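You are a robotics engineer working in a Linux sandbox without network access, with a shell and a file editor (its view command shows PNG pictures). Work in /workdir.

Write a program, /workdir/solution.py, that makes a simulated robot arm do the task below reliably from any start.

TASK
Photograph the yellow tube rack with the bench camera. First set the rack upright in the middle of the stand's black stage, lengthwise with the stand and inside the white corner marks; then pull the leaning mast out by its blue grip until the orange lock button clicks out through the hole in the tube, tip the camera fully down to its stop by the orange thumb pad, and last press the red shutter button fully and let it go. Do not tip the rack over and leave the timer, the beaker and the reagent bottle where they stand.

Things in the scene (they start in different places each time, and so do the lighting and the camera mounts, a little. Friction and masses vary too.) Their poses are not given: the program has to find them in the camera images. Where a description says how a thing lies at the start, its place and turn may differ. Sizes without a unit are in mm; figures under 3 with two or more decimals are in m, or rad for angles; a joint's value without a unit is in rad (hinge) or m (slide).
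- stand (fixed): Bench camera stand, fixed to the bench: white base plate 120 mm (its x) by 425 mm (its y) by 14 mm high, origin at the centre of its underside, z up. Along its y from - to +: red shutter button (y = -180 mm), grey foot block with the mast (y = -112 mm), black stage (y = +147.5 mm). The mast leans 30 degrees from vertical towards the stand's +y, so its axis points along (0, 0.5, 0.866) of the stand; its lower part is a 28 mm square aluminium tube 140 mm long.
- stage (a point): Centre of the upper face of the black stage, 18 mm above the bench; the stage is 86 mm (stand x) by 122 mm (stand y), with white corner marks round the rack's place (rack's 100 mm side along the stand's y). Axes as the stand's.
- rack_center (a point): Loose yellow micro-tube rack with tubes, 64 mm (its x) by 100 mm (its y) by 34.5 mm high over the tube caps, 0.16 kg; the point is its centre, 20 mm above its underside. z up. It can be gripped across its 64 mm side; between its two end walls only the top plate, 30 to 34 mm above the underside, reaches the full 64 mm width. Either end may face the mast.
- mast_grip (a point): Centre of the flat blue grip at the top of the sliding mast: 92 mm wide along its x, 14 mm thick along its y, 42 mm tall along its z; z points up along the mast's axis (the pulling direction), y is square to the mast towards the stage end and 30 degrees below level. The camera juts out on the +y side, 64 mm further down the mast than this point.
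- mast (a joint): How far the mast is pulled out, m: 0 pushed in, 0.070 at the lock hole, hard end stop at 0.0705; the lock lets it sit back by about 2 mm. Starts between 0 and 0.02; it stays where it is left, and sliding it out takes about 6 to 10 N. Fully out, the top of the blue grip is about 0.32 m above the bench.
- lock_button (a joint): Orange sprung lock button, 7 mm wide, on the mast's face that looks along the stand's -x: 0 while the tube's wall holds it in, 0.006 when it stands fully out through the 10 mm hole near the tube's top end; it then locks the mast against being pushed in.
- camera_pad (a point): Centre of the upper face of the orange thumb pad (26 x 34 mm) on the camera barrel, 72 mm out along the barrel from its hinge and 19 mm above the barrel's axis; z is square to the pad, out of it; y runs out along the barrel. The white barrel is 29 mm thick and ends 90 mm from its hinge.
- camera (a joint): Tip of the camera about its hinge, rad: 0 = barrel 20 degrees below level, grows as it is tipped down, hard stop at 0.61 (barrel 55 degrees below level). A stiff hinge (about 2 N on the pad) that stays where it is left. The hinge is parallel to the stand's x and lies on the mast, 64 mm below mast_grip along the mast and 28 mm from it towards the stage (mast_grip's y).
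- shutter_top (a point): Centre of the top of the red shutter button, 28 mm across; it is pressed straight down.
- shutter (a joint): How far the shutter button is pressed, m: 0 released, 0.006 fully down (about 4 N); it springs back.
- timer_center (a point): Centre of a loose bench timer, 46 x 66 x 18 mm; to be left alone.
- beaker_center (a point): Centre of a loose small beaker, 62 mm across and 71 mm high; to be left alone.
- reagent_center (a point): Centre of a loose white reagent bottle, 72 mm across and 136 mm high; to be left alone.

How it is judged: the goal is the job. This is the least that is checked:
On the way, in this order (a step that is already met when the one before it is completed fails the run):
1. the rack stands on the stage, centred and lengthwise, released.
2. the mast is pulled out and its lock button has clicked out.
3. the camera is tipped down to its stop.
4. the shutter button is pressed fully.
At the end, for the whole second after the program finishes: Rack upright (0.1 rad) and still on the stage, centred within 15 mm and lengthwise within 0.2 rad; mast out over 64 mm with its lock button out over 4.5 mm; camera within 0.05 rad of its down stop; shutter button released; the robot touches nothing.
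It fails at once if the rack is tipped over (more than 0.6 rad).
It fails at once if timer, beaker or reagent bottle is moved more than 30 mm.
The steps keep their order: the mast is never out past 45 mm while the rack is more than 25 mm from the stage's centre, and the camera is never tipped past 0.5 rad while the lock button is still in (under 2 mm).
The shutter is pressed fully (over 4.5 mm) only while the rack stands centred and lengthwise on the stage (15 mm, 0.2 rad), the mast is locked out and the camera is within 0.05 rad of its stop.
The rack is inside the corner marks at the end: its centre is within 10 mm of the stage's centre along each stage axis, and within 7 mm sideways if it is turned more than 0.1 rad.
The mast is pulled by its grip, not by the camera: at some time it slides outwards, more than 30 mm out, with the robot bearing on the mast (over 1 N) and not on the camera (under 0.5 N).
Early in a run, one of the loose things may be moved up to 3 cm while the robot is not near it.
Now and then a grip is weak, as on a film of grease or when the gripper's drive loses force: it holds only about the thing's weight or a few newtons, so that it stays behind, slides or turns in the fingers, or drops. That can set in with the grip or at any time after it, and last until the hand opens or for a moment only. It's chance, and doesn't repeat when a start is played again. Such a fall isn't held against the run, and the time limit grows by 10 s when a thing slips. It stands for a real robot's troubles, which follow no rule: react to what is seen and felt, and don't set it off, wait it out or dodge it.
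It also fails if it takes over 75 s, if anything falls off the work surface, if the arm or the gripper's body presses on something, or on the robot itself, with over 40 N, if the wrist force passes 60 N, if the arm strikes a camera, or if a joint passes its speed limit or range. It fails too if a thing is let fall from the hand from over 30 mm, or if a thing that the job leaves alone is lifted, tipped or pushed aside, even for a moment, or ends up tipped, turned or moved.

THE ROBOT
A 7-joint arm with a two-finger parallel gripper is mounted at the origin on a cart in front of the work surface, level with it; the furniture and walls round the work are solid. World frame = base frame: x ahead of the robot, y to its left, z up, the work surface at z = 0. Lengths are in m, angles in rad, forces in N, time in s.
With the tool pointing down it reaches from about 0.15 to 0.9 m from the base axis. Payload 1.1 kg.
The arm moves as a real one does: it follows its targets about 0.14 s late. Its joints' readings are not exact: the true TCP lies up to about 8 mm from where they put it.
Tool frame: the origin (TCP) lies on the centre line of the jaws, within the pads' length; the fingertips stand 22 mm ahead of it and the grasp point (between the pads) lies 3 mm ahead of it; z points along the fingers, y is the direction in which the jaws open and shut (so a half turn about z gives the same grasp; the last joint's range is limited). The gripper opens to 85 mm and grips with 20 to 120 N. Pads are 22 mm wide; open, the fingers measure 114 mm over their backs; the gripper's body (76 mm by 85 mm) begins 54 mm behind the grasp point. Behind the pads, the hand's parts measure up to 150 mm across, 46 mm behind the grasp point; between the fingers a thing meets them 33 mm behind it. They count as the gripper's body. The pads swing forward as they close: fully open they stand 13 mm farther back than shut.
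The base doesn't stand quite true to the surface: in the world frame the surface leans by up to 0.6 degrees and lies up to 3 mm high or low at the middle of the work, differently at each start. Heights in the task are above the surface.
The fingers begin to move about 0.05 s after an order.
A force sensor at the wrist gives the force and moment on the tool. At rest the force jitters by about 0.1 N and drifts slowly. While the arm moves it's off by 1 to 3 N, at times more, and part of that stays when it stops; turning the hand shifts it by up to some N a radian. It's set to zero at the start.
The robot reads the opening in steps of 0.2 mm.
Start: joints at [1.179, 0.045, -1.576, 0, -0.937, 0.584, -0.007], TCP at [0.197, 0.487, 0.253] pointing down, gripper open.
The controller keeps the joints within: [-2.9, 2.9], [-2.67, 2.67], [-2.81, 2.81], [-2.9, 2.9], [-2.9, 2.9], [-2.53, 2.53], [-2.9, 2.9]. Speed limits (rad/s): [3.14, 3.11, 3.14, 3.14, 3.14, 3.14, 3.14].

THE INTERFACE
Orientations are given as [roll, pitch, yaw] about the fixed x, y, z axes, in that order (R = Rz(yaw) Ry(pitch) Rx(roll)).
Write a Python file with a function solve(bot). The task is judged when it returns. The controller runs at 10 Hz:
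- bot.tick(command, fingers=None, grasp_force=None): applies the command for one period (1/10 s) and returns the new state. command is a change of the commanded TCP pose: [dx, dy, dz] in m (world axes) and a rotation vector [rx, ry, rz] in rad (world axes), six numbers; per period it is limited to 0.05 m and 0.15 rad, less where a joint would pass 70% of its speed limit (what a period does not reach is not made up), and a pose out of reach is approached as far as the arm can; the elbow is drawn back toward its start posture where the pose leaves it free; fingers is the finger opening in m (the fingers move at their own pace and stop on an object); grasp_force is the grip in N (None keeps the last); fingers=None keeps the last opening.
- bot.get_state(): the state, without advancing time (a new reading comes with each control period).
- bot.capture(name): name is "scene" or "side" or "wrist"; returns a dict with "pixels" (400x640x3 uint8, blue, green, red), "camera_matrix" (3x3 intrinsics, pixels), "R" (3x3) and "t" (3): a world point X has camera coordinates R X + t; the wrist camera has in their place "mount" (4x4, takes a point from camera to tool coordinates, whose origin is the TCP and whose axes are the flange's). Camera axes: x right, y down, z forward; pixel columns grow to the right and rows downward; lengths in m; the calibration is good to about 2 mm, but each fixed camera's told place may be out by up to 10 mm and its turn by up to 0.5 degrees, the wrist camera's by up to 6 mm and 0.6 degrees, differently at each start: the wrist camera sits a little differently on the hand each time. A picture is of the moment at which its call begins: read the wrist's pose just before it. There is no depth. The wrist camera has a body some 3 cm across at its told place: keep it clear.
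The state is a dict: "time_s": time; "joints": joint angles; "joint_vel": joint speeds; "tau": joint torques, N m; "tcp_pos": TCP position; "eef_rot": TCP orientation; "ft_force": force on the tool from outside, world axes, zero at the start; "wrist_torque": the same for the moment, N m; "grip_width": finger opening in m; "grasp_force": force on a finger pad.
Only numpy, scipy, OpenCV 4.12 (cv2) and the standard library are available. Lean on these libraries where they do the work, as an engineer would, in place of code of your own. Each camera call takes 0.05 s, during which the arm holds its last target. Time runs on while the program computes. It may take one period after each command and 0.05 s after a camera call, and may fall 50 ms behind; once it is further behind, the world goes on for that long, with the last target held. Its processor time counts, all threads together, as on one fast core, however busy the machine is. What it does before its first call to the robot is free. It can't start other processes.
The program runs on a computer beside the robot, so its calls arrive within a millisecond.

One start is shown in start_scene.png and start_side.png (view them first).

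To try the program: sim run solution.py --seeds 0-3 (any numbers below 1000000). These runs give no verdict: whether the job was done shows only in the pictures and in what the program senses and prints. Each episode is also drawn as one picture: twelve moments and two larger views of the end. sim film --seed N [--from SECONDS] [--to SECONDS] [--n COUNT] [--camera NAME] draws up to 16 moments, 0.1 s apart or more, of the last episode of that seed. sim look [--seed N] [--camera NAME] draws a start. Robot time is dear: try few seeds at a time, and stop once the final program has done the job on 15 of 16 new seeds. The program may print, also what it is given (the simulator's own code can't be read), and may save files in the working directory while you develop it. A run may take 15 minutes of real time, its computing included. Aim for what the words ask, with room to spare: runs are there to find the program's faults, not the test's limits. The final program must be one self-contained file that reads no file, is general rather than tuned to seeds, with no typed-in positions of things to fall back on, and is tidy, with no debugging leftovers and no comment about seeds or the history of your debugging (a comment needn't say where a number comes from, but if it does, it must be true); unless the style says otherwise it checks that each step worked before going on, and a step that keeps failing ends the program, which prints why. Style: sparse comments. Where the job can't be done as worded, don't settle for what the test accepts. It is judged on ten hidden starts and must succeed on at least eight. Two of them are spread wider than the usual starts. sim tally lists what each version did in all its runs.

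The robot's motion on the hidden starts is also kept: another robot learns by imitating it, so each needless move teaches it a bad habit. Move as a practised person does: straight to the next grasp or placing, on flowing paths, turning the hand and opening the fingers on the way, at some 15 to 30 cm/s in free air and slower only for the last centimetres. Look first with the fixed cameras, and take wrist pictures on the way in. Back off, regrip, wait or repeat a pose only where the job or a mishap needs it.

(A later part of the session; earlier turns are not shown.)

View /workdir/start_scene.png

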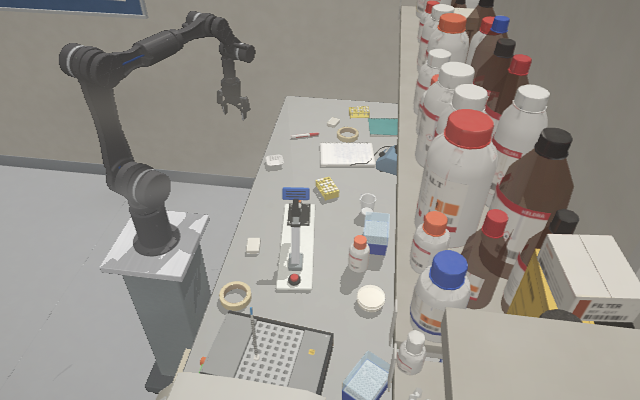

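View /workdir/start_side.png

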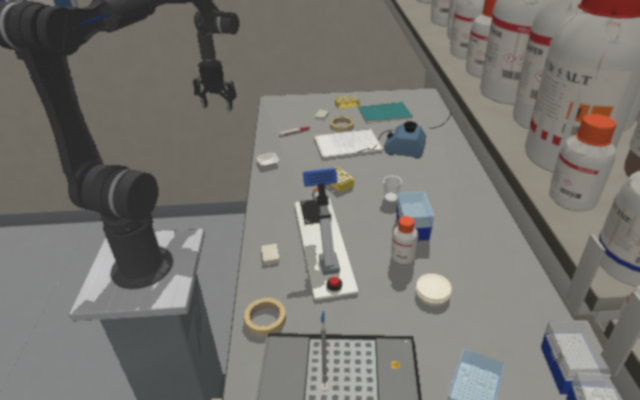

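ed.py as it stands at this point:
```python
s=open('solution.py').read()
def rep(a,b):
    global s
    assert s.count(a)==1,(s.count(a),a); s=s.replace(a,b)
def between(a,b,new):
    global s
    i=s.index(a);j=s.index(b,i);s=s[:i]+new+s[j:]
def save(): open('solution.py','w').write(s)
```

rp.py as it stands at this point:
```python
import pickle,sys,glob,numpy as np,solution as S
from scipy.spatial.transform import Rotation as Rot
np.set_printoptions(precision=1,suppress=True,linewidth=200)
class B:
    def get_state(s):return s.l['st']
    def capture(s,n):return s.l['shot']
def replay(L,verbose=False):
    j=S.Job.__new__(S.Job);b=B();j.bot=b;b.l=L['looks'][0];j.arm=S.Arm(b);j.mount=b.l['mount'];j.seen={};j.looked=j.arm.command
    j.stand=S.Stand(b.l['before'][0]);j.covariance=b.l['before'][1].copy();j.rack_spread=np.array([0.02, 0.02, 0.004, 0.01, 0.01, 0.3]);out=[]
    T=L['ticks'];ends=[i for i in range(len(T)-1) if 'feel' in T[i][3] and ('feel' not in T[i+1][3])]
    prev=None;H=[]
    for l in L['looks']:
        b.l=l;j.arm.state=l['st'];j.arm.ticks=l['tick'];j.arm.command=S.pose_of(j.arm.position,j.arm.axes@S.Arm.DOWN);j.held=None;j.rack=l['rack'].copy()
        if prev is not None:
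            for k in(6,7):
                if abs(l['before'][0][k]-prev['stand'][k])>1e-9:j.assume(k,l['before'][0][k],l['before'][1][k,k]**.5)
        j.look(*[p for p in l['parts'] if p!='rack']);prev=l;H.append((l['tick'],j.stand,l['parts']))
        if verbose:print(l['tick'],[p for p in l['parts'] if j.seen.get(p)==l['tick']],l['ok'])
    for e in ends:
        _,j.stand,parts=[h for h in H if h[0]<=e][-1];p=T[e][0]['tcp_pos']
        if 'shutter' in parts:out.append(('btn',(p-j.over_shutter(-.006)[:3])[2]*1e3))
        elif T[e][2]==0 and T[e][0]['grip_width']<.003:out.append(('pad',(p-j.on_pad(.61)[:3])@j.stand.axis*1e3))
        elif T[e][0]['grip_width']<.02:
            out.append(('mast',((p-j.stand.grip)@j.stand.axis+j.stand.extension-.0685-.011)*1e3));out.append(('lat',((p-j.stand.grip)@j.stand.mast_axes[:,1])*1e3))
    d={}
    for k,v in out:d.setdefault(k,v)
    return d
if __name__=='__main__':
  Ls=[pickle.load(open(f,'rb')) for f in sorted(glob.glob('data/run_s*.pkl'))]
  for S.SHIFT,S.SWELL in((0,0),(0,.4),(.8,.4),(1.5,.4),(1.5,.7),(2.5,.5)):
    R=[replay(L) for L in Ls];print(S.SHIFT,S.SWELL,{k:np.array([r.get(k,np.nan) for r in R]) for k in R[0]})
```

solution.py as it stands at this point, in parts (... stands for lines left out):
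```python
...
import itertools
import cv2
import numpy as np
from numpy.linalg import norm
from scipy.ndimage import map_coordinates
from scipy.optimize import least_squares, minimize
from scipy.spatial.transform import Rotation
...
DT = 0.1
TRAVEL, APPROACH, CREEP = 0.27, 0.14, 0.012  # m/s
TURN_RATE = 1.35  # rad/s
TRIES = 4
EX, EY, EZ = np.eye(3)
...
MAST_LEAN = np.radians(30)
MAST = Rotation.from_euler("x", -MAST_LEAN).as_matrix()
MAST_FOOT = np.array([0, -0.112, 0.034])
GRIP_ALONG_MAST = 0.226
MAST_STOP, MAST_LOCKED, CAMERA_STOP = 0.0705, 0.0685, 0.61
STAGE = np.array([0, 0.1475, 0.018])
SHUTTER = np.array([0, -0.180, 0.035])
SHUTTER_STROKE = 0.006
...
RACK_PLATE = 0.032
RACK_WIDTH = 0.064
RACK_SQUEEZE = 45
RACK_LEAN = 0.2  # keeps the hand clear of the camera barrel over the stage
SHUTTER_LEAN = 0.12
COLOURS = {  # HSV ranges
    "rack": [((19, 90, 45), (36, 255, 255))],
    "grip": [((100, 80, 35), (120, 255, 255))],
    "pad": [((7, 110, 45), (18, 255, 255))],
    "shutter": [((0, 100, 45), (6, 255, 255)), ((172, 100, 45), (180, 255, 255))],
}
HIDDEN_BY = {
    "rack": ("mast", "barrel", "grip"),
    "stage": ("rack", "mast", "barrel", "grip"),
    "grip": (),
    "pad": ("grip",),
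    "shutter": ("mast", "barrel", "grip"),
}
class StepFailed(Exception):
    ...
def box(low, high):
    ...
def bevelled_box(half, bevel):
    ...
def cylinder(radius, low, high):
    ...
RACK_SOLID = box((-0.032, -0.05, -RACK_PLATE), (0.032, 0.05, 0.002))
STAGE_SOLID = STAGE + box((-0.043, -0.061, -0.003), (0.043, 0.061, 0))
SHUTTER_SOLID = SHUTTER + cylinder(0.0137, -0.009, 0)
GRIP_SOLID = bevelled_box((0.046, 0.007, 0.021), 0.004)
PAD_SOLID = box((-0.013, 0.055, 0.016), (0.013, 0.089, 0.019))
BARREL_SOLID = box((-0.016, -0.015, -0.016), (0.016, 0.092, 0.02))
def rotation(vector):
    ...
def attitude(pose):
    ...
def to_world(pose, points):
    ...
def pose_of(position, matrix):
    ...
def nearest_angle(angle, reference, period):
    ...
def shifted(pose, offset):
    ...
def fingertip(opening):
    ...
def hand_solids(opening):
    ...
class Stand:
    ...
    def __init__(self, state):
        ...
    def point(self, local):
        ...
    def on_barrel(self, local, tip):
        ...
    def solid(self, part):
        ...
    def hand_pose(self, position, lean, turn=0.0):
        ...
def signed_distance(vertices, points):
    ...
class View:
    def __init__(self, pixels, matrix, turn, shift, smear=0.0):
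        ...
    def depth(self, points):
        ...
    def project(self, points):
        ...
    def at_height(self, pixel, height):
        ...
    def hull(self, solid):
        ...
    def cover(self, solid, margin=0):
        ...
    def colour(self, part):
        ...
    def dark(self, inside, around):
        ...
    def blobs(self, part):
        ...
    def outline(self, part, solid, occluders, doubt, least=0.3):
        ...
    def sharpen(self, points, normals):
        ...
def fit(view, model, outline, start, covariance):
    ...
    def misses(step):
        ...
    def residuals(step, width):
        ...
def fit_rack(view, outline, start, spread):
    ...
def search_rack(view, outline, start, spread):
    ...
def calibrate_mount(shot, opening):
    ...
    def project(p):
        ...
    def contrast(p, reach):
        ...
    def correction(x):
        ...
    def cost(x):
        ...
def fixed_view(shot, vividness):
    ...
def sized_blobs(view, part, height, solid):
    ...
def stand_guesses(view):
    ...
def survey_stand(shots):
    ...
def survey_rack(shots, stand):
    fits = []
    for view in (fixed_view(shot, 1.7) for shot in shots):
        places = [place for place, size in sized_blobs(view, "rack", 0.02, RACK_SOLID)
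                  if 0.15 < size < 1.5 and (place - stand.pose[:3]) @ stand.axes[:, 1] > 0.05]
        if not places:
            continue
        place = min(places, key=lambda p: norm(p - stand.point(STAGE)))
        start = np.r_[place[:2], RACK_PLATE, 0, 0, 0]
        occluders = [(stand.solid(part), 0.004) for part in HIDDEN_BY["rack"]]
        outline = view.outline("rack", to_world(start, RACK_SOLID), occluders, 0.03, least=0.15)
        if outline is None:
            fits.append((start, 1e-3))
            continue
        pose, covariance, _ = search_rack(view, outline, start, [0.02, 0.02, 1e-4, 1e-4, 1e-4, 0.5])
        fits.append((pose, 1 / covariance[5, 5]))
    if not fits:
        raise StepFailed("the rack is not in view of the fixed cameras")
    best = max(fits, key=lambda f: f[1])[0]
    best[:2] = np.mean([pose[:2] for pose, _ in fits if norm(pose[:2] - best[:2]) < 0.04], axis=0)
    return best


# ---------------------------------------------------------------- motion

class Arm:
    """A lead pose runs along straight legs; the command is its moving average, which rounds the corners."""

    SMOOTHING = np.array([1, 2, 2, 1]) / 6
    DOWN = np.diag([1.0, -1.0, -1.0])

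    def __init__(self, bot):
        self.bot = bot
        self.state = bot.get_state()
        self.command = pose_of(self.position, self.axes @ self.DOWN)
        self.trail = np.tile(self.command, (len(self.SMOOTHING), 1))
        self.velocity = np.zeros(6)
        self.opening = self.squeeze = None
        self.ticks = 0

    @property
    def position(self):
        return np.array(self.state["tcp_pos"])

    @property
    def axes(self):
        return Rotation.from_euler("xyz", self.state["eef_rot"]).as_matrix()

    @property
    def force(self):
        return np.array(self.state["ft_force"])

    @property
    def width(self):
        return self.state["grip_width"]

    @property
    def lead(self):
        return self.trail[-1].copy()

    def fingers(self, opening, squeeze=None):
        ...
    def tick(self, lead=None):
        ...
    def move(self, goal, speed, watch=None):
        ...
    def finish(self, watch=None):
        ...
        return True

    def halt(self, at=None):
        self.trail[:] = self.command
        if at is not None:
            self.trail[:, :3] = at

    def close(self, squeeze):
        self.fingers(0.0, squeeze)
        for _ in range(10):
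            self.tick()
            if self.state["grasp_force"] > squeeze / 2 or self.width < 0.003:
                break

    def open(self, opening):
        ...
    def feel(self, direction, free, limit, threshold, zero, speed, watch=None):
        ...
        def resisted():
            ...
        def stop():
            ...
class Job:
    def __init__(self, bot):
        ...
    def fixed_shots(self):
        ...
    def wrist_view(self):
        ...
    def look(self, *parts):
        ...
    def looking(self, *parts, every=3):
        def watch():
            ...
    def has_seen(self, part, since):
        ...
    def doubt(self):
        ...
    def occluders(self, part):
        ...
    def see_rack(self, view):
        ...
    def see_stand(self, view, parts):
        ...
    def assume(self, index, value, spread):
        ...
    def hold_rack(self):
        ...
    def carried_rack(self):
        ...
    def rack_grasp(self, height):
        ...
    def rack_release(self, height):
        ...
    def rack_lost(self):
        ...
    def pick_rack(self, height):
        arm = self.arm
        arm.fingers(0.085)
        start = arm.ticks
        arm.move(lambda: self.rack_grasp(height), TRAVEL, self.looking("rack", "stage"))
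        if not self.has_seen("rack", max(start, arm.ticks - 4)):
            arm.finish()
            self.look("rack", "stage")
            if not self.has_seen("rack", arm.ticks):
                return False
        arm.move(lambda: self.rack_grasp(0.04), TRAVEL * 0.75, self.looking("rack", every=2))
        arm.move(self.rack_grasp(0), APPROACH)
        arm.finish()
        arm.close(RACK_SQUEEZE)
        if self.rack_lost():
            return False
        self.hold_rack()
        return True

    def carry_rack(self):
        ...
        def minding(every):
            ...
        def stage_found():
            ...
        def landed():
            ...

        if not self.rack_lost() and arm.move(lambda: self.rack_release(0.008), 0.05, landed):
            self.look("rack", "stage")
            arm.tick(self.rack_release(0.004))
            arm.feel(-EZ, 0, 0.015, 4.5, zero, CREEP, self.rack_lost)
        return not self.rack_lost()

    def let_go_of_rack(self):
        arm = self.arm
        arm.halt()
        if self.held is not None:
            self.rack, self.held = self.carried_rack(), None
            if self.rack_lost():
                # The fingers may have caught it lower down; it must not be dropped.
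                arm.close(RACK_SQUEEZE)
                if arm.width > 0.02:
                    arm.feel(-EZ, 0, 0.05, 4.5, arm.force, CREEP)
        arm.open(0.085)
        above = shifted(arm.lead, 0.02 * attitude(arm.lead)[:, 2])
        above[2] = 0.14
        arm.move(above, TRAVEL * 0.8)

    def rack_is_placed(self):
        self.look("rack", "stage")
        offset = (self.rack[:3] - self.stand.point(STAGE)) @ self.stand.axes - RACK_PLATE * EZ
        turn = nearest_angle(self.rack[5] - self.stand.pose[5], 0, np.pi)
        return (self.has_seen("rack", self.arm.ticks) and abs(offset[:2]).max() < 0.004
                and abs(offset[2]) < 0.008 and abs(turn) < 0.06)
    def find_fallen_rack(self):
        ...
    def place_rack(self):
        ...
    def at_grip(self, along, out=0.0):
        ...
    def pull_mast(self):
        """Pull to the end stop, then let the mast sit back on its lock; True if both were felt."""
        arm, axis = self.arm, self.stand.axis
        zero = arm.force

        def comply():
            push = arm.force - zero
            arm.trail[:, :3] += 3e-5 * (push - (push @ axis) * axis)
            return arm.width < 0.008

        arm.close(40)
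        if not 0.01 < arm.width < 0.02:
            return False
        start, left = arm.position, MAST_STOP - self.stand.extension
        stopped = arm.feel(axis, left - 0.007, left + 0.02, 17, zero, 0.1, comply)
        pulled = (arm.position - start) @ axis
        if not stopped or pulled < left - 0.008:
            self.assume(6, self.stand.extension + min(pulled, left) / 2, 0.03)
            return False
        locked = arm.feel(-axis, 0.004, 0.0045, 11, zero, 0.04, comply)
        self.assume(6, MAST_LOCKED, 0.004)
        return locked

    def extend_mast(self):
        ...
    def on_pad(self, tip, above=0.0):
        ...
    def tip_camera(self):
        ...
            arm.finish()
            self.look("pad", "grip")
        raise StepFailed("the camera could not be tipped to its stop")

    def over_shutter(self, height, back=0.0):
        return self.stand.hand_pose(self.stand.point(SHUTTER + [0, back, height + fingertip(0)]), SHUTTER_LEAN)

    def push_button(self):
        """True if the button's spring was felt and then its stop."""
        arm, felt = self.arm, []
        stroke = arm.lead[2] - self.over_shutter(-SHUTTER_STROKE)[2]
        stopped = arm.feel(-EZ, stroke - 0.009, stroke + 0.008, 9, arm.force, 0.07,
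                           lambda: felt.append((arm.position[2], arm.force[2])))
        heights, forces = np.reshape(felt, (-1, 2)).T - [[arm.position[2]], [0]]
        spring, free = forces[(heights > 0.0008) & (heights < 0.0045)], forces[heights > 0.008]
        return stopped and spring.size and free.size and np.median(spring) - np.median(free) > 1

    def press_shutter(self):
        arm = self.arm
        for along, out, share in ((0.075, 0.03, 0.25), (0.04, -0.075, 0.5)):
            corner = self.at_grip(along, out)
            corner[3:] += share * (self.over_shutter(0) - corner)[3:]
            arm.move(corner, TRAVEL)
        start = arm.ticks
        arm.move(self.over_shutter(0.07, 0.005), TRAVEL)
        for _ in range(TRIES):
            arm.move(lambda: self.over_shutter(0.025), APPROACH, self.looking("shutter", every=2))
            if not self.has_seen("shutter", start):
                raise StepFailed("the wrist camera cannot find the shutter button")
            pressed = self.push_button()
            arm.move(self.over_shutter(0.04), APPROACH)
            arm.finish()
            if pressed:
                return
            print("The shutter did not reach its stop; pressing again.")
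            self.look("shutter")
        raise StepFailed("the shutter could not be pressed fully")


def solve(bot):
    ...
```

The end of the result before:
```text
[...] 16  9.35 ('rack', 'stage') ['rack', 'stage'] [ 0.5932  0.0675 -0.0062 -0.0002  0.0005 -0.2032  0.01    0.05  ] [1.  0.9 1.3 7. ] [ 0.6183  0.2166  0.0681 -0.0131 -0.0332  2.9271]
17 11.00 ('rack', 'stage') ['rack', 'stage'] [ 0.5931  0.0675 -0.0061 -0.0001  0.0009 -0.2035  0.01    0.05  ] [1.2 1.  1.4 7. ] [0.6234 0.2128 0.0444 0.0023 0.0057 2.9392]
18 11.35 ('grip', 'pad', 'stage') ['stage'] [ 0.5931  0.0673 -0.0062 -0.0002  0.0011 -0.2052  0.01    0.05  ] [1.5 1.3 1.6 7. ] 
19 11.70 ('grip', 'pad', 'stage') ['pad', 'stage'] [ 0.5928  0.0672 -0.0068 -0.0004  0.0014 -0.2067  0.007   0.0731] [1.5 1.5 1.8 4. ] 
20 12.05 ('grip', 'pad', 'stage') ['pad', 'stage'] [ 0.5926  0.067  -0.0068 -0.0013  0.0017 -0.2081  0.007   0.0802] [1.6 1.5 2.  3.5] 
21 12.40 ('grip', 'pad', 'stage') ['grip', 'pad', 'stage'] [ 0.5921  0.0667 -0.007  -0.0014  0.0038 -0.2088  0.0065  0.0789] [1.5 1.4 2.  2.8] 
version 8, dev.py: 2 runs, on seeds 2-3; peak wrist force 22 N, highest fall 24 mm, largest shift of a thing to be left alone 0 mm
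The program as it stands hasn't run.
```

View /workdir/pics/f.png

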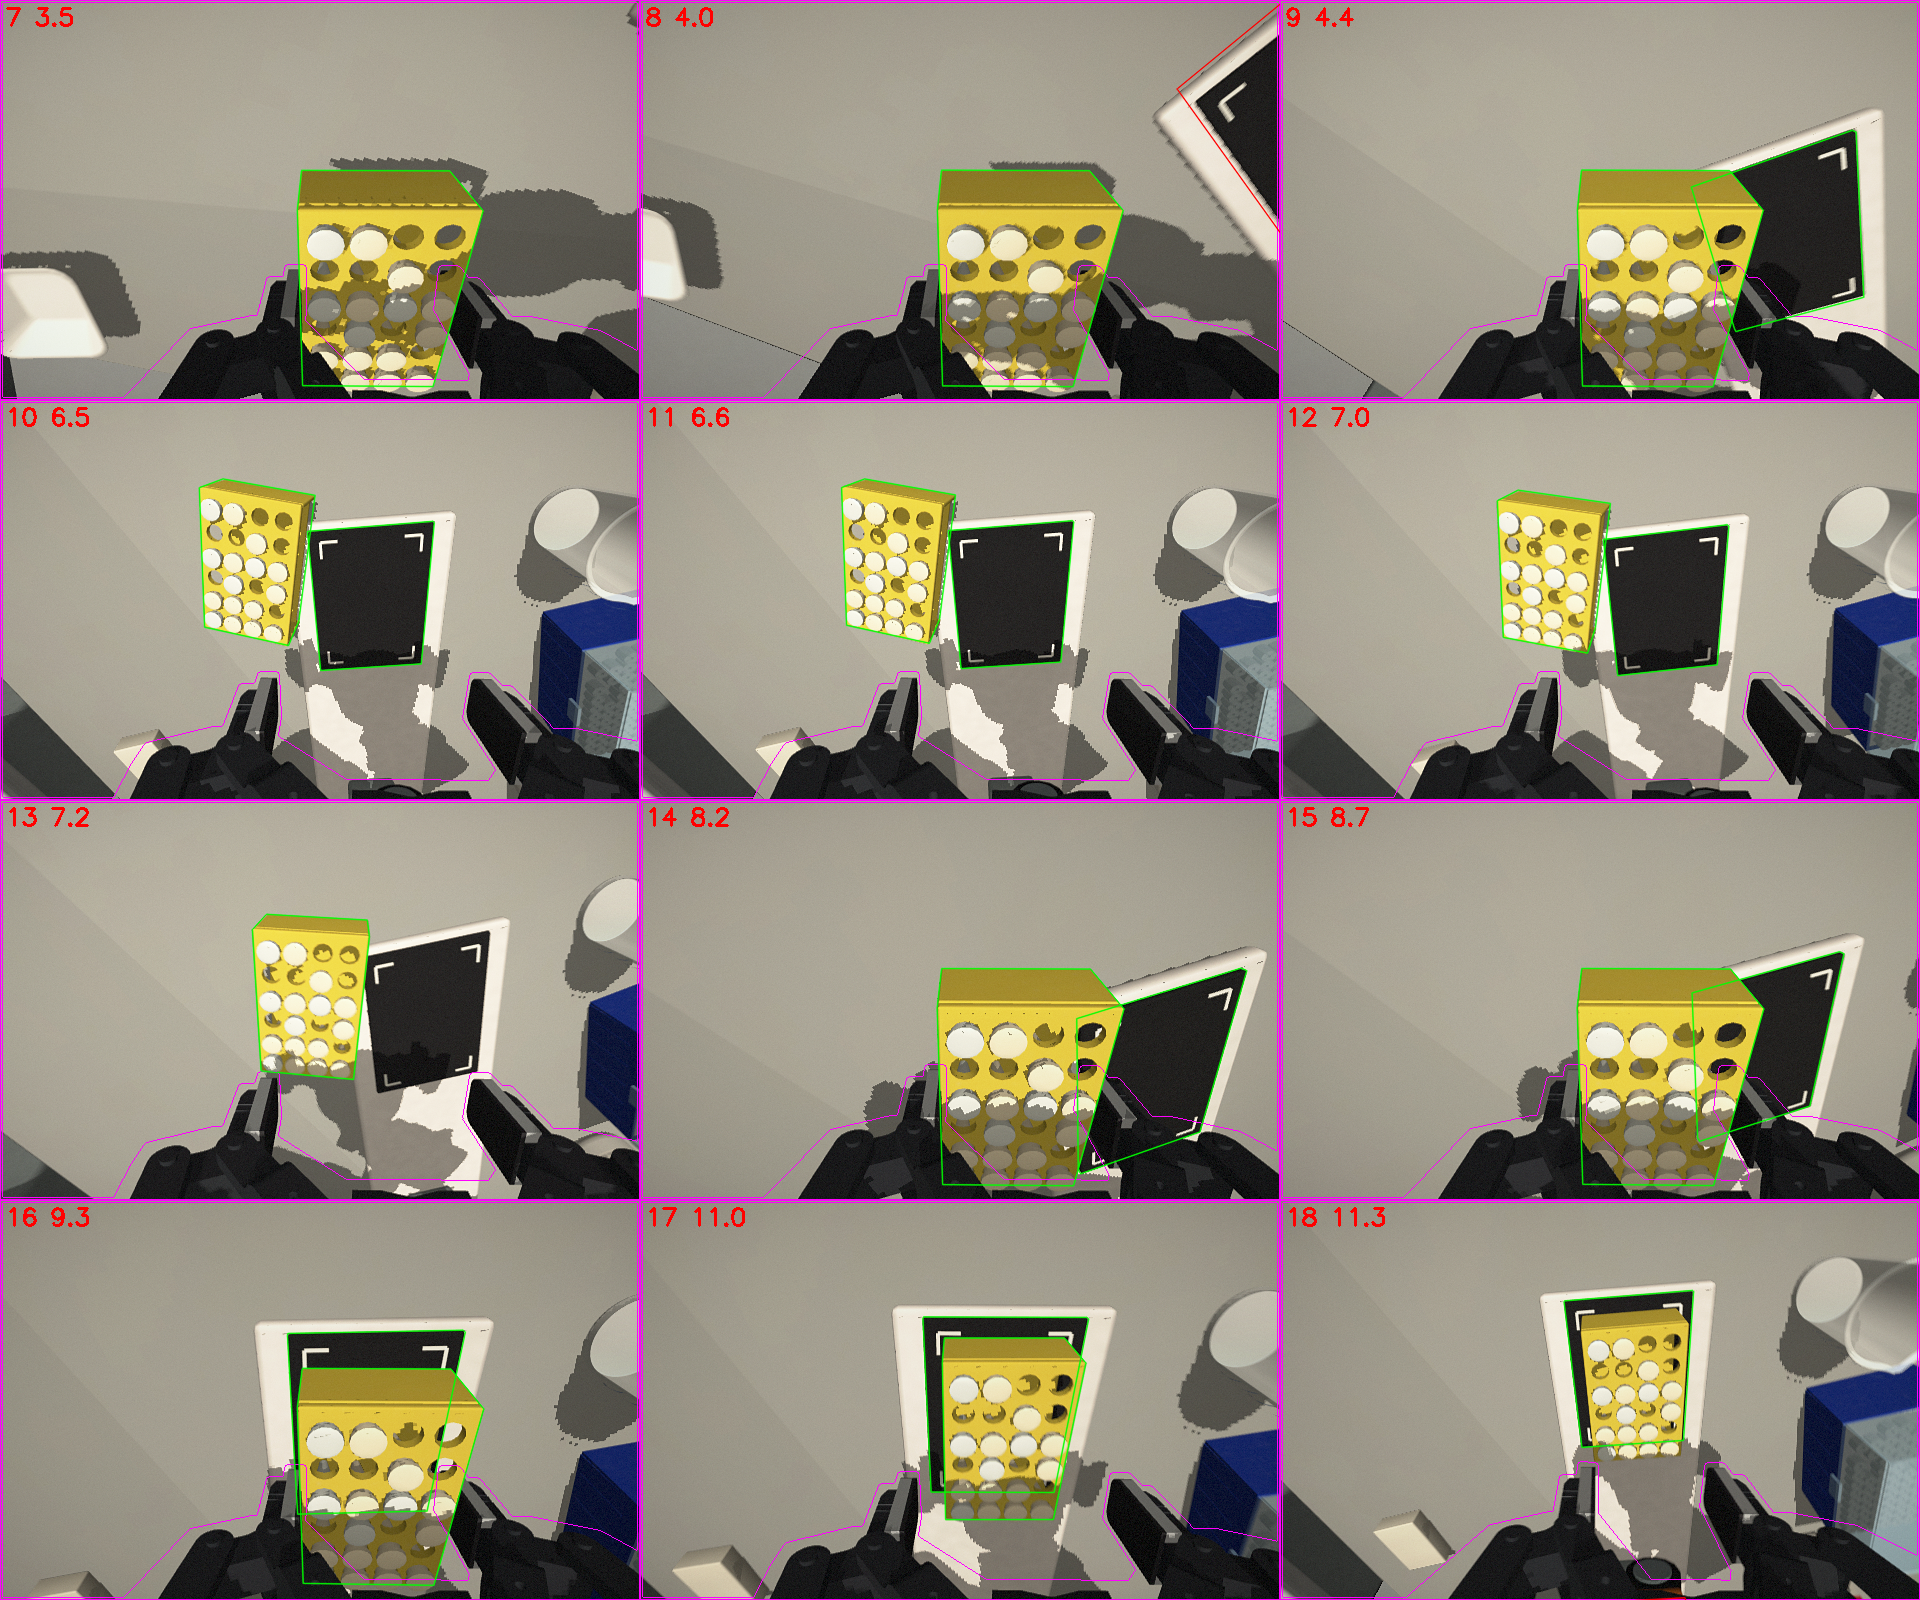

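```bash
cd /workdir; cat > ed8.py <<'E'
from ed import *
between('    def close(self','    def open(','''    def close(self, squeeze, least):
        """Close the fingers; True if they stop on something wider than least."""
        self.fingers(0.0, squeeze)
        for count in range(10):
            before = self.width
            self.tick()
            stalled = count > 0 and abs(before - self.width) < 0.0005
            if stalled or self.pad_force > squeeze / 2 or self.width < least:
                break
        return self.width > least

    def grasp(self, squeeze, least):
        if self.close(squeeze, least) and self.pad_force < squeeze / 3:
            print("The grip feels weak; gripping again.")
            self.open(min(self.width + 0.02, 0.085))
            self.close(squeeze, least)
        return self.width > least

''')
rep('''    @property
    def lead(self):''','''    @property
    def pad_force(self):
        return self.state["grasp_force"]

    @property
    def lead(self):''')
rep('''        arm.close(RACK_SQUEEZE)
        if self.rack_lost():
            return False
        self.hold_rack()''','''        if not arm.grasp(RACK_SQUEEZE, RACK_WIDTH - 0.006) or self.rack_lost():
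            return False
        self.hold_rack()''')
between('    def let_go_of_rack','        above = shifted','''    def let_go_of_rack(self):
        arm = self.arm
        arm.halt()
        empty = False
        if self.held is not None:
            self.rack, self.held = self.carried_rack(), None
            if self.rack_lost():
                # The fingers may have caught it by a narrower part; then it must be set down first.
                empty = not arm.close(RACK_SQUEEZE, 0.035)
                if not empty:
                    arm.feel(-EZ, 0, 0.05, 4.5, arm.force, CREEP)
        if empty:
            arm.fingers(0.085)
        else:
            arm.open(0.085)
''')
rep('''        arm.close(40)
        if not 0.01 < arm.width < 0.02:
            return False''','''        if not arm.grasp(40, 0.01) or arm.width > 0.02:
            return False''')
save()
E
python3 ed8.py; sed -n '/^# -* motion/,$p' solution.py; python3 - <<'E'
import pickle,glob,numpy as np
for f in sorted(glob.glob('data/run_s*.pkl')):
    T=[t[0] for t in pickle.load(open(f,'rb'))['ticks'] if 'push_button' in t[3]]
    if T:
        h=np.array([t['tcp_pos'][2] for t in T]);h-=h[-1];F=np.array([t['ft_force'][2] for t in T]);m=(h>.0008)&(h<.0045)
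        print(f[9:-4],m.sum(),round(np.median(F[m])-np.median(F[h>.008]),1),end=' | ')
E
```

```text
# ---------------------------------------------------------------- motion

class Arm:
    """A lead pose runs along straight legs; the command is its moving average, which rounds the corners."""

    SMOOTHING = np.array([1, 2, 2, 1]) / 6
    DOWN = np.diag([1.0, -1.0, -1.0])

    def __init__(self, bot):
        self.bot = bot
        self.state = bot.get_state()
        self.command = pose_of(self.position, self.axes @ self.DOWN)
        self.trail = np.tile(self.command, (len(self.SMOOTHING), 1))
        self.velocity = np.zeros(6)
        self.opening = self.squeeze = None
        self.ticks = 0

    @property
    def position(self):
        return np.array(self.state["tcp_pos"])

    @property
    def axes(self):
        return Rotation.from_euler("xyz", self.state["eef_rot"]).as_matrix()

    @property
    def force(self):
        return np.array(self.state["ft_force"])

    @property
    def width(self):
        return self.state["grip_width"]

    @property
    def pad_force(self):
        return self.state["grasp_force"]

    @property
    def lead(self):
        return self.trail[-1].copy()

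    def fingers(self, opening, squeeze=None):
        self.opening, self.squeeze = opening, squeeze

    def tick(self, lead=None):
        self.trail = np.vstack([self.trail[1:], self.lead if lead is None else lead])
        command = self.SMOOTHING @ self.trail
        turn = Rotation.from_matrix(attitude(command) @ attitude(self.command).T).as_rotvec()
        self.state = self.bot.tick(np.r_[command[:3] - self.command[:3], turn], self.opening, self.squeeze)
        self.velocity = (command - self.command) / DT
        self.command = command
        self.ticks += 1

    def move(self, goal, speed, watch=None):
        """Lead to goal (a pose, or a function giving one); False if watch() cut the move short."""
        for _ in range(100):
            gap = (goal() if callable(goal) else goal) - self.lead
            steps = max(1, np.ceil(max(norm(gap[:3]) / speed, norm(gap[3:]) / TURN_RATE) / DT - 0.1))
            self.tick(self.lead + gap / steps)
            if watch and watch():
                return False
            if steps == 1:
                break
        return True

    def finish(self, watch=None):
        """Let the command catch up with the lead."""
        for _ in self.SMOOTHING[1:]:
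            self.tick()
            if watch and watch():
                return False
        return True

    def halt(self, at=None):
        self.trail[:] = self.command
        if at is not None:
            self.trail[:, :3] = at

    def close(self, squeeze, least):
        """Close the fingers; True if they stop on something wider than least."""
        self.fingers(0.0, squeeze)
        for count in range(10):
            before = self.width
            self.tick()
            stalled = count > 0 and abs(before - self.width) < 0.0005
            if stalled or self.pad_force > squeeze / 2 or self.width < least:
                break
        return self.width > least

    def grasp(self, squeeze, least):
        if self.close(squeeze, least) and self.pad_force < squeeze / 3:
            print("The grip feels weak; gripping again.")
            self.open(min(self.width + 0.02, 0.085))
            self.close(squeeze, least)
        return self.width > least

    def open(self, opening):
        self.fingers(opening)
        for _ in range(12):
            self.tick()
            if self.width > opening - 0.008:
                break

    def feel(self, direction, free, limit, threshold, zero, speed, watch=None):
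        """Go briskly for free, then creep up to limit; True once the resistance passes threshold."""
        start = self.lead

        def resisted():
            return (zero - self.force) @ direction > threshold

        def stop():
            return resisted() or (self.position - start[:3]) @ direction > limit or (watch and watch())

        for distance, pace in ((free, speed), (limit + 0.008, CREEP)):
            if distance > 0 and not self.move(shifted(start, distance * direction), pace, stop):
                break
        self.halt(self.command[:3] + direction * ((self.position - self.command[:3]) @ direction))
        return resisted()


# ---------------------------------------------------------------- the job

class Job:
    def __init__(self, bot):
        self.bot = bot
        self.arm = Arm(bot)
        self.mount = calibrate_mount(bot.capture("wrist"), self.arm.width)
        shots = self.fixed_shots()
        self.stand = survey_stand(shots)
        self.covariance = np.diag(np.square([0.012, 0.014, 0.004, 0.006, 0.006, 0.04, 0.007, 0.06]))
        self.rack = survey_rack(shots, self.stand)
        self.rack_spread = np.array([0.02, 0.02, 0.004, 0.01, 0.01, 0.3])
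        self.held = None
        self.looked = self.arm.command
        self.look_tick = 0
        self.seen = {}

    def fixed_shots(self):
        return [self.bot.capture(name) for name in ("scene", "side")]

    def wrist_view(self):
        arm = self.arm
        arm.state = self.bot.get_state()
        shot = self.bot.capture("wrist")
        turn = (arm.axes @ self.mount[:3, :3]).T
        view = View(shot["pixels"], shot["camera_matrix"], turn,
                    -turn @ (arm.position + arm.axes @ self.mount[:3, 3]),
                    smear=12 * norm(arm.velocity[:3]) + 1.5 * norm(arm.velocity[3:]))
        for solid in hand_solids(arm.width):
            view.blocked |= view.cover(arm.position + solid @ arm.axes.T, 3)
        return view

    def look(self, *parts):
        view = self.wrist_view()
        self.look_tick = self.arm.ticks
        if "rack" in parts:
            self.see_rack(view)
        self.see_stand(view, [part for part in parts if part != "rack"])

    def looking(self, *parts, every=3):
        def watch():
            if self.arm.ticks - self.look_tick >= every:
                self.look(*parts)
        return watch

    def has_seen(self, part, since):
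        return self.seen.get(part, -1) >= since

    def doubt(self):
        return 2.5 * np.sqrt(np.diag(self.covariance)[:2].max())

    def occluders(self, part):
        margin = min(self.doubt(), 0.012)
        return [(to_world(self.rack, RACK_SOLID), 0.001) if other == "rack" else (self.stand.solid(other), margin)
                for other in HIDDEN_BY[part]]

    def see_rack(self, view):
        if self.held is not None:
            self.rack = self.carried_rack()
        solid = to_world(self.rack, RACK_SOLID)
        outline = view.outline("rack", solid, self.occluders("rack"), 0.05, least=0.35)
        if outline is None:
            return
        if self.held is not None:
            pose, _, quality = fit_rack(view, outline, self.rack, [0.004, 0.004, 0.004, 0.08, 0.08, 0.03])
        else:
            upright = self.rack * [1, 1, 1, 0, 0, 1]
            pose, _, quality = fit_rack(view, outline, upright, self.rack_spread)
            if quality < 0.7:
                pose, _, quality = search_rack(view, outline, upright, self.rack_spread)
        if quality >= 0.7:
            self.rack = pose
            self.seen["rack"] = self.arm.ticks
            if self.held is not None:
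                self.hold_rack()

    def see_stand(self, view, parts):
        # The joint readings' error changes as the arm moves, so older pictures count for less.
        moved = self.arm.command - self.looked
        self.looked = self.arm.command
        drift = 2e-6 * (norm(moved[:3]) / 0.1 + norm(moved[3:]))
        self.covariance += np.diag([drift] * 3 + [3 * drift] * 3 + [0, 0])
        for part in parts:
            doubt = self.doubt() + 0.01
            outline = view.outline(part, self.stand.solid(part), self.occluders(part), doubt, least=0.22)
            if outline is None:
                continue
            state, covariance, quality = fit(view, lambda s: Stand(s).solid(part), outline,
                                             self.stand.state, self.covariance)
            change = state - self.stand.state
            if quality >= 0.7 and change @ np.linalg.solve(self.covariance, change) < 30:
                self.stand, self.covariance = Stand(state), covariance
                self.seen[part] = self.arm.ticks

    def assume(self, index, value, spread):
        """Restart the estimate of one of the stand's joints after moving it."""
        state = self.stand.state.copy()
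        state[index] = value
        self.stand = Stand(state)
        self.covariance[index, :] = self.covariance[:, index] = 0
        self.covariance[index, index] = spread ** 2

    # ---- rack

    def hold_rack(self):
        axes = self.arm.axes
        self.held = axes.T @ (self.rack[:3] - self.arm.position), axes.T @ attitude(self.rack)

    def carried_rack(self):
        return pose_of(self.arm.position + self.arm.axes @ self.held[0], self.arm.axes @ self.held[1])

    def rack_grasp(self, height):
        rack = self.rack.copy()
        between = (self.arm.lead[5] + self.stand.pose[5] + np.pi / 2) / 2
        rack[5] = nearest_angle(rack[5] + np.pi / 2, between, np.pi)
        if norm(rack[3:5]) < 0.06:
            rack[3:5] = 0
        pose = pose_of(rack[:3] + height * EZ, attitude(rack) @ rotation([0, RACK_LEAN, 0]))
        pose[5] = nearest_angle(pose[5], rack[5], 2 * np.pi)
        return pose

    def rack_release(self, height):
        """Hand pose that centres the held rack's base with its lowest corner at height over the stage."""
        pose = self.stand.hand_pose(self.stand.point(STAGE), RACK_LEAN, np.pi / 2)
        axes = attitude(pose) @ Arm.DOWN
        base = (self.held[0] + RACK_SOLID[RACK_SOLID[:, 2] < 0] @ self.held[1].T) @ axes.T
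        return shifted(pose, np.r_[-base[:, :2].mean(0), height - base[:, 2].min()])

    def rack_lost(self):
        return not RACK_WIDTH - 0.006 < self.arm.width < RACK_WIDTH + 0.008

    def pick_rack(self, height):
        arm = self.arm
        arm.fingers(0.085)
        start = arm.ticks
        arm.move(lambda: self.rack_grasp(height), TRAVEL, self.looking("rack", "stage"))
        if not self.has_seen("rack", max(start, arm.ticks - 4)):
            arm.finish()
            self.look("rack", "stage")
            if not self.has_seen("rack", arm.ticks):
                return False
        arm.move(lambda: self.rack_grasp(0.04), TRAVEL * 0.75, self.looking("rack", every=2))
        arm.move(self.rack_grasp(0), APPROACH)
        arm.finish()
        if not arm.grasp(RACK_SQUEEZE, RACK_WIDTH - 0.006) or self.rack_lost():
            return False
        self.hold_rack()
        return True

    def carry_rack(self):
        arm = self.arm

        def minding(every):
            look = self.looking("rack", "stage", every=every)
            return lambda: self.rack_lost() or look()

        def stage_found():
            return self.doubt() < 0.008

        clearance = 0.022
        lifted = arm.lead
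        lifted[2] = max(self.rack_release(clearance)[2], lifted[2] + 0.01) + 0.006
        if not (arm.move(lifted, APPROACH, minding(4))
                and arm.move(lambda: self.rack_release(clearance), TRAVEL * 0.85, minding(4))):
            return False
        if not stage_found():
            # The rack hides the stage until the hand is right over it.
            mind = minding(2)
            arm.move(shifted(arm.lead, -0.03 * self.stand.axes[:, 1]), 0.02, lambda: mind() or stage_found())
            if not (stage_found() or self.rack_lost()):
                raise StepFailed("the wrist camera cannot find the stage")
        zero = arm.force

        def landed():
            return self.rack_lost() or (arm.force - zero)[2] > 6

        if not self.rack_lost() and arm.move(lambda: self.rack_release(0.008), 0.05, landed):
            self.look("rack", "stage")
            arm.tick(self.rack_release(0.004))
            arm.feel(-EZ, 0, 0.015, 4.5, zero, CREEP, self.rack_lost)
        return not self.rack_lost()

    def let_go_of_rack(self):
        arm = self.arm
        arm.halt()
        empty = False
        if self.held is not None:
            self.rack, self.held = self.carried_rack(), None
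            if self.rack_lost():
                # The fingers may have caught it by a narrower part; then it must be set down first.
                empty = not arm.close(RACK_SQUEEZE, 0.035)
                if not empty:
                    arm.feel(-EZ, 0, 0.05, 4.5, arm.force, CREEP)
        if empty:
            arm.fingers(0.085)
        else:
            arm.open(0.085)
        above = shifted(arm.lead, 0.02 * attitude(arm.lead)[:, 2])
        above[2] = 0.14
        arm.move(above, TRAVEL * 0.8)

    def rack_is_placed(self):
        self.look("rack", "stage")
        offset = (self.rack[:3] - self.stand.point(STAGE)) @ self.stand.axes - RACK_PLATE * EZ
        turn = nearest_angle(self.rack[5] - self.stand.pose[5], 0, np.pi)
        return (self.has_seen("rack", self.arm.ticks) and abs(offset[:2]).max() < 0.004
                and abs(offset[2]) < 0.008 and abs(turn) < 0.06)

    def find_fallen_rack(self):
        """The rack may have slid or lie aslant on the stand's edge."""
        self.rack[2:5] = RACK_PLATE + 0.008, 0, 0
        self.rack_spread = np.array([0.03, 0.03, 0.01, 0.12, 0.12, 0.4])
        self.look("rack", "stage")
        if not self.has_seen("rack", self.arm.ticks):
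            self.rack = survey_rack(self.fixed_shots(), self.stand)

    def place_rack(self):
        height = 0.1
        for _ in range(TRIES + 1):
            set_down = self.pick_rack(height) and self.carry_rack()
            self.let_go_of_rack()
            if set_down and self.rack_is_placed():
                return
            self.arm.finish()
            self.find_fallen_rack()
            if self.rack_is_placed():
                return
            print("The rack is not in its place; taking it again.")
            height = 0.07
        raise StepFailed("the rack could not be set on the stage")

    # ---- mast

    def at_grip(self, along, out=0.0):
        stand = self.stand
        return stand.hand_pose(stand.grip + stand.mast_axes @ [0, out, along], MAST_LEAN)

    def pull_mast(self):
        """Pull to the end stop, then let the mast sit back on its lock; True if both were felt."""
        arm, axis = self.arm, self.stand.axis
        zero = arm.force

        def comply():
            push = arm.force - zero
            arm.trail[:, :3] += 3e-5 * (push - (push @ axis) * axis)
            return arm.width < 0.008

        if not arm.grasp(40, 0.01) or arm.width > 0.02:
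            return False
        start, left = arm.position, MAST_STOP - self.stand.extension
        stopped = arm.feel(axis, left - 0.007, left + 0.02, 17, zero, 0.1, comply)
        pulled = (arm.position - start) @ axis
        if not stopped or pulled < left - 0.008:
            self.assume(6, self.stand.extension + min(pulled, left) / 2, 0.03)
            return False
        locked = arm.feel(-axis, 0.004, 0.0045, 11, zero, 0.04, comply)
        self.assume(6, MAST_LOCKED, 0.004)
        return locked

    def extend_mast(self):
        arm = self.arm
        watch = self.looking("grip", "pad", "stage")
        arm.fingers(0.045)
        start = arm.ticks
        corner = self.at_grip(0.075, 0.075)
        arm.move(np.r_[corner[:3], (3 * corner[3:] + arm.lead[3:]) / 4], TRAVEL, watch)
        arm.move(lambda: self.at_grip(0.085), TRAVEL * 0.8, watch)
        arm.move(lambda: self.at_grip(0.06), APPROACH, self.looking("grip", "pad", every=2))
        for _ in range(TRIES):
            if not self.has_seen("grip", start):
                raise StepFailed("the wrist camera cannot find the blue grip")
            arm.move(self.at_grip(0.011), APPROACH)
            arm.tick()
            self.look("grip", "pad")
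            arm.tick(self.at_grip(0.011))
            arm.tick()
            if self.pull_mast():
                arm.open(0.035)
                return
            print("The mast has not locked; taking the grip again.")
            arm.open(0.045)
            start = arm.ticks
            self.look("grip", "pad")
        raise StepFailed("the mast could not be pulled out to its lock")

    # ---- camera and shutter

    def on_pad(self, tip, above=0.0):
        stand = self.stand
        # The fingertips meet the tipped pad with their edge on the hinge's side.
        contact = stand.on_barrel(np.array([0, 0.072, 0.019]), tip)
        contact += stand.mast_axes @ [0, 0.005 * tip / CAMERA_STOP, 0.001]
        return stand.hand_pose(contact + (fingertip(0) + above) * stand.axis, MAST_LEAN)

    def tip_camera(self):
        arm = self.arm
        watch = self.looking("pad", "grip", every=4)
        arm.move(self.at_grip(0.065, 0.003), TRAVEL * 0.75, watch)
        arm.move(self.at_grip(0.065, 0.045), TRAVEL * 0.8, watch)
        arm.fingers(0.0, 20)
        for _ in range(TRIES):
            arm.move(lambda: self.on_pad(self.stand.tip, 0.04), TRAVEL * 0.8, watch)
            arm.move(lambda: self.on_pad(self.stand.tip, 0.01), APPROACH, watch)
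            end = self.on_pad(CAMERA_STOP)[:3]
            stroke = norm(end - arm.lead[:3])
            direction = (end - arm.lead[:3]) / stroke
            stopped = arm.feel(direction, stroke - 0.008, stroke + 0.012, 9, arm.force, 0.07)
            short = (end - arm.position) @ direction
            self.assume(7, CAMERA_STOP, 0.2)
            arm.move(shifted(arm.lead, 0.04 * self.stand.axis + 0.04 * EZ), TRAVEL, self.looking("pad"))
            if stopped and short < 0.007 and self.stand.tip > CAMERA_STOP - 0.08:
                return
            print("The camera is not at its stop; pressing again.")
            arm.finish()
            self.look("pad", "grip")
        raise StepFailed("the camera could not be tipped to its stop")

    def over_shutter(self, height, back=0.0):
        return self.stand.hand_pose(self.stand.point(SHUTTER + [0, back, height + fingertip(0)]), SHUTTER_LEAN)

    def push_button(self):
        """True if the button's spring was felt and then its stop."""
        arm, felt = self.arm, []
        stroke = arm.lead[2] - self.over_shutter(-SHUTTER_STROKE)[2]
        stopped = arm.feel(-EZ, stroke - 0.009, stroke + 0.008, 9, arm.force, 0.07,
                           lambda: felt.append((arm.position[2], arm.force[2])))
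        heights, forces = np.reshape(felt, (-1, 2)).T - [[arm.position[2]], [0]]
        spring, free = forces[(heights > 0.0008) & (heights < 0.0045)], forces[heights > 0.008]
        return stopped and spring.size and free.size and np.median(spring) - np.median(free) > 1

    def press_shutter(self):
        arm = self.arm
        for along, out, share in ((0.075, 0.03, 0.25), (0.04, -0.075, 0.5)):
            corner = self.at_grip(along, out)
            corner[3:] += share * (self.over_shutter(0) - corner)[3:]
            arm.move(corner, TRAVEL)
        start = arm.ticks
        arm.move(self.over_shutter(0.07, 0.005), TRAVEL)
        for _ in range(TRIES):
            arm.move(lambda: self.over_shutter(0.025), APPROACH, self.looking("shutter", every=2))
            if not self.has_seen("shutter", start):
                raise StepFailed("the wrist camera cannot find the shutter button")
            pressed = self.push_button()
            arm.move(self.over_shutter(0.04), APPROACH)
            arm.finish()
            if pressed:
                return
            print("The shutter did not reach its stop; pressing again.")
            self.look("shutter")
        raise StepFailed("the shutter could not be pressed fully")


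def solve(bot):
    try:
        job = Job(bot)
        job.place_rack()
        job.extend_mast()
        job.tip_camera()
        job.press_shutter()
        print("Rack placed, mast locked, camera down, shutter pressed.")
    except StepFailed as failure:
        print(f"Stopped: {failure}.")
s12 3 2.7 | s14 3 3.0 | s2 3 3.4 | s253 3 3.0 | s281 3 2.6 | s29 3 2.7 | s3 3 2.6 | s315 3 3.0 | s37 3 2.9 | s5 3 2.7 | s57 3 3.1 | s6 3 3.0 | s65 3 2.5 | s7 3 2.8 | s8 3 2.8 |
```

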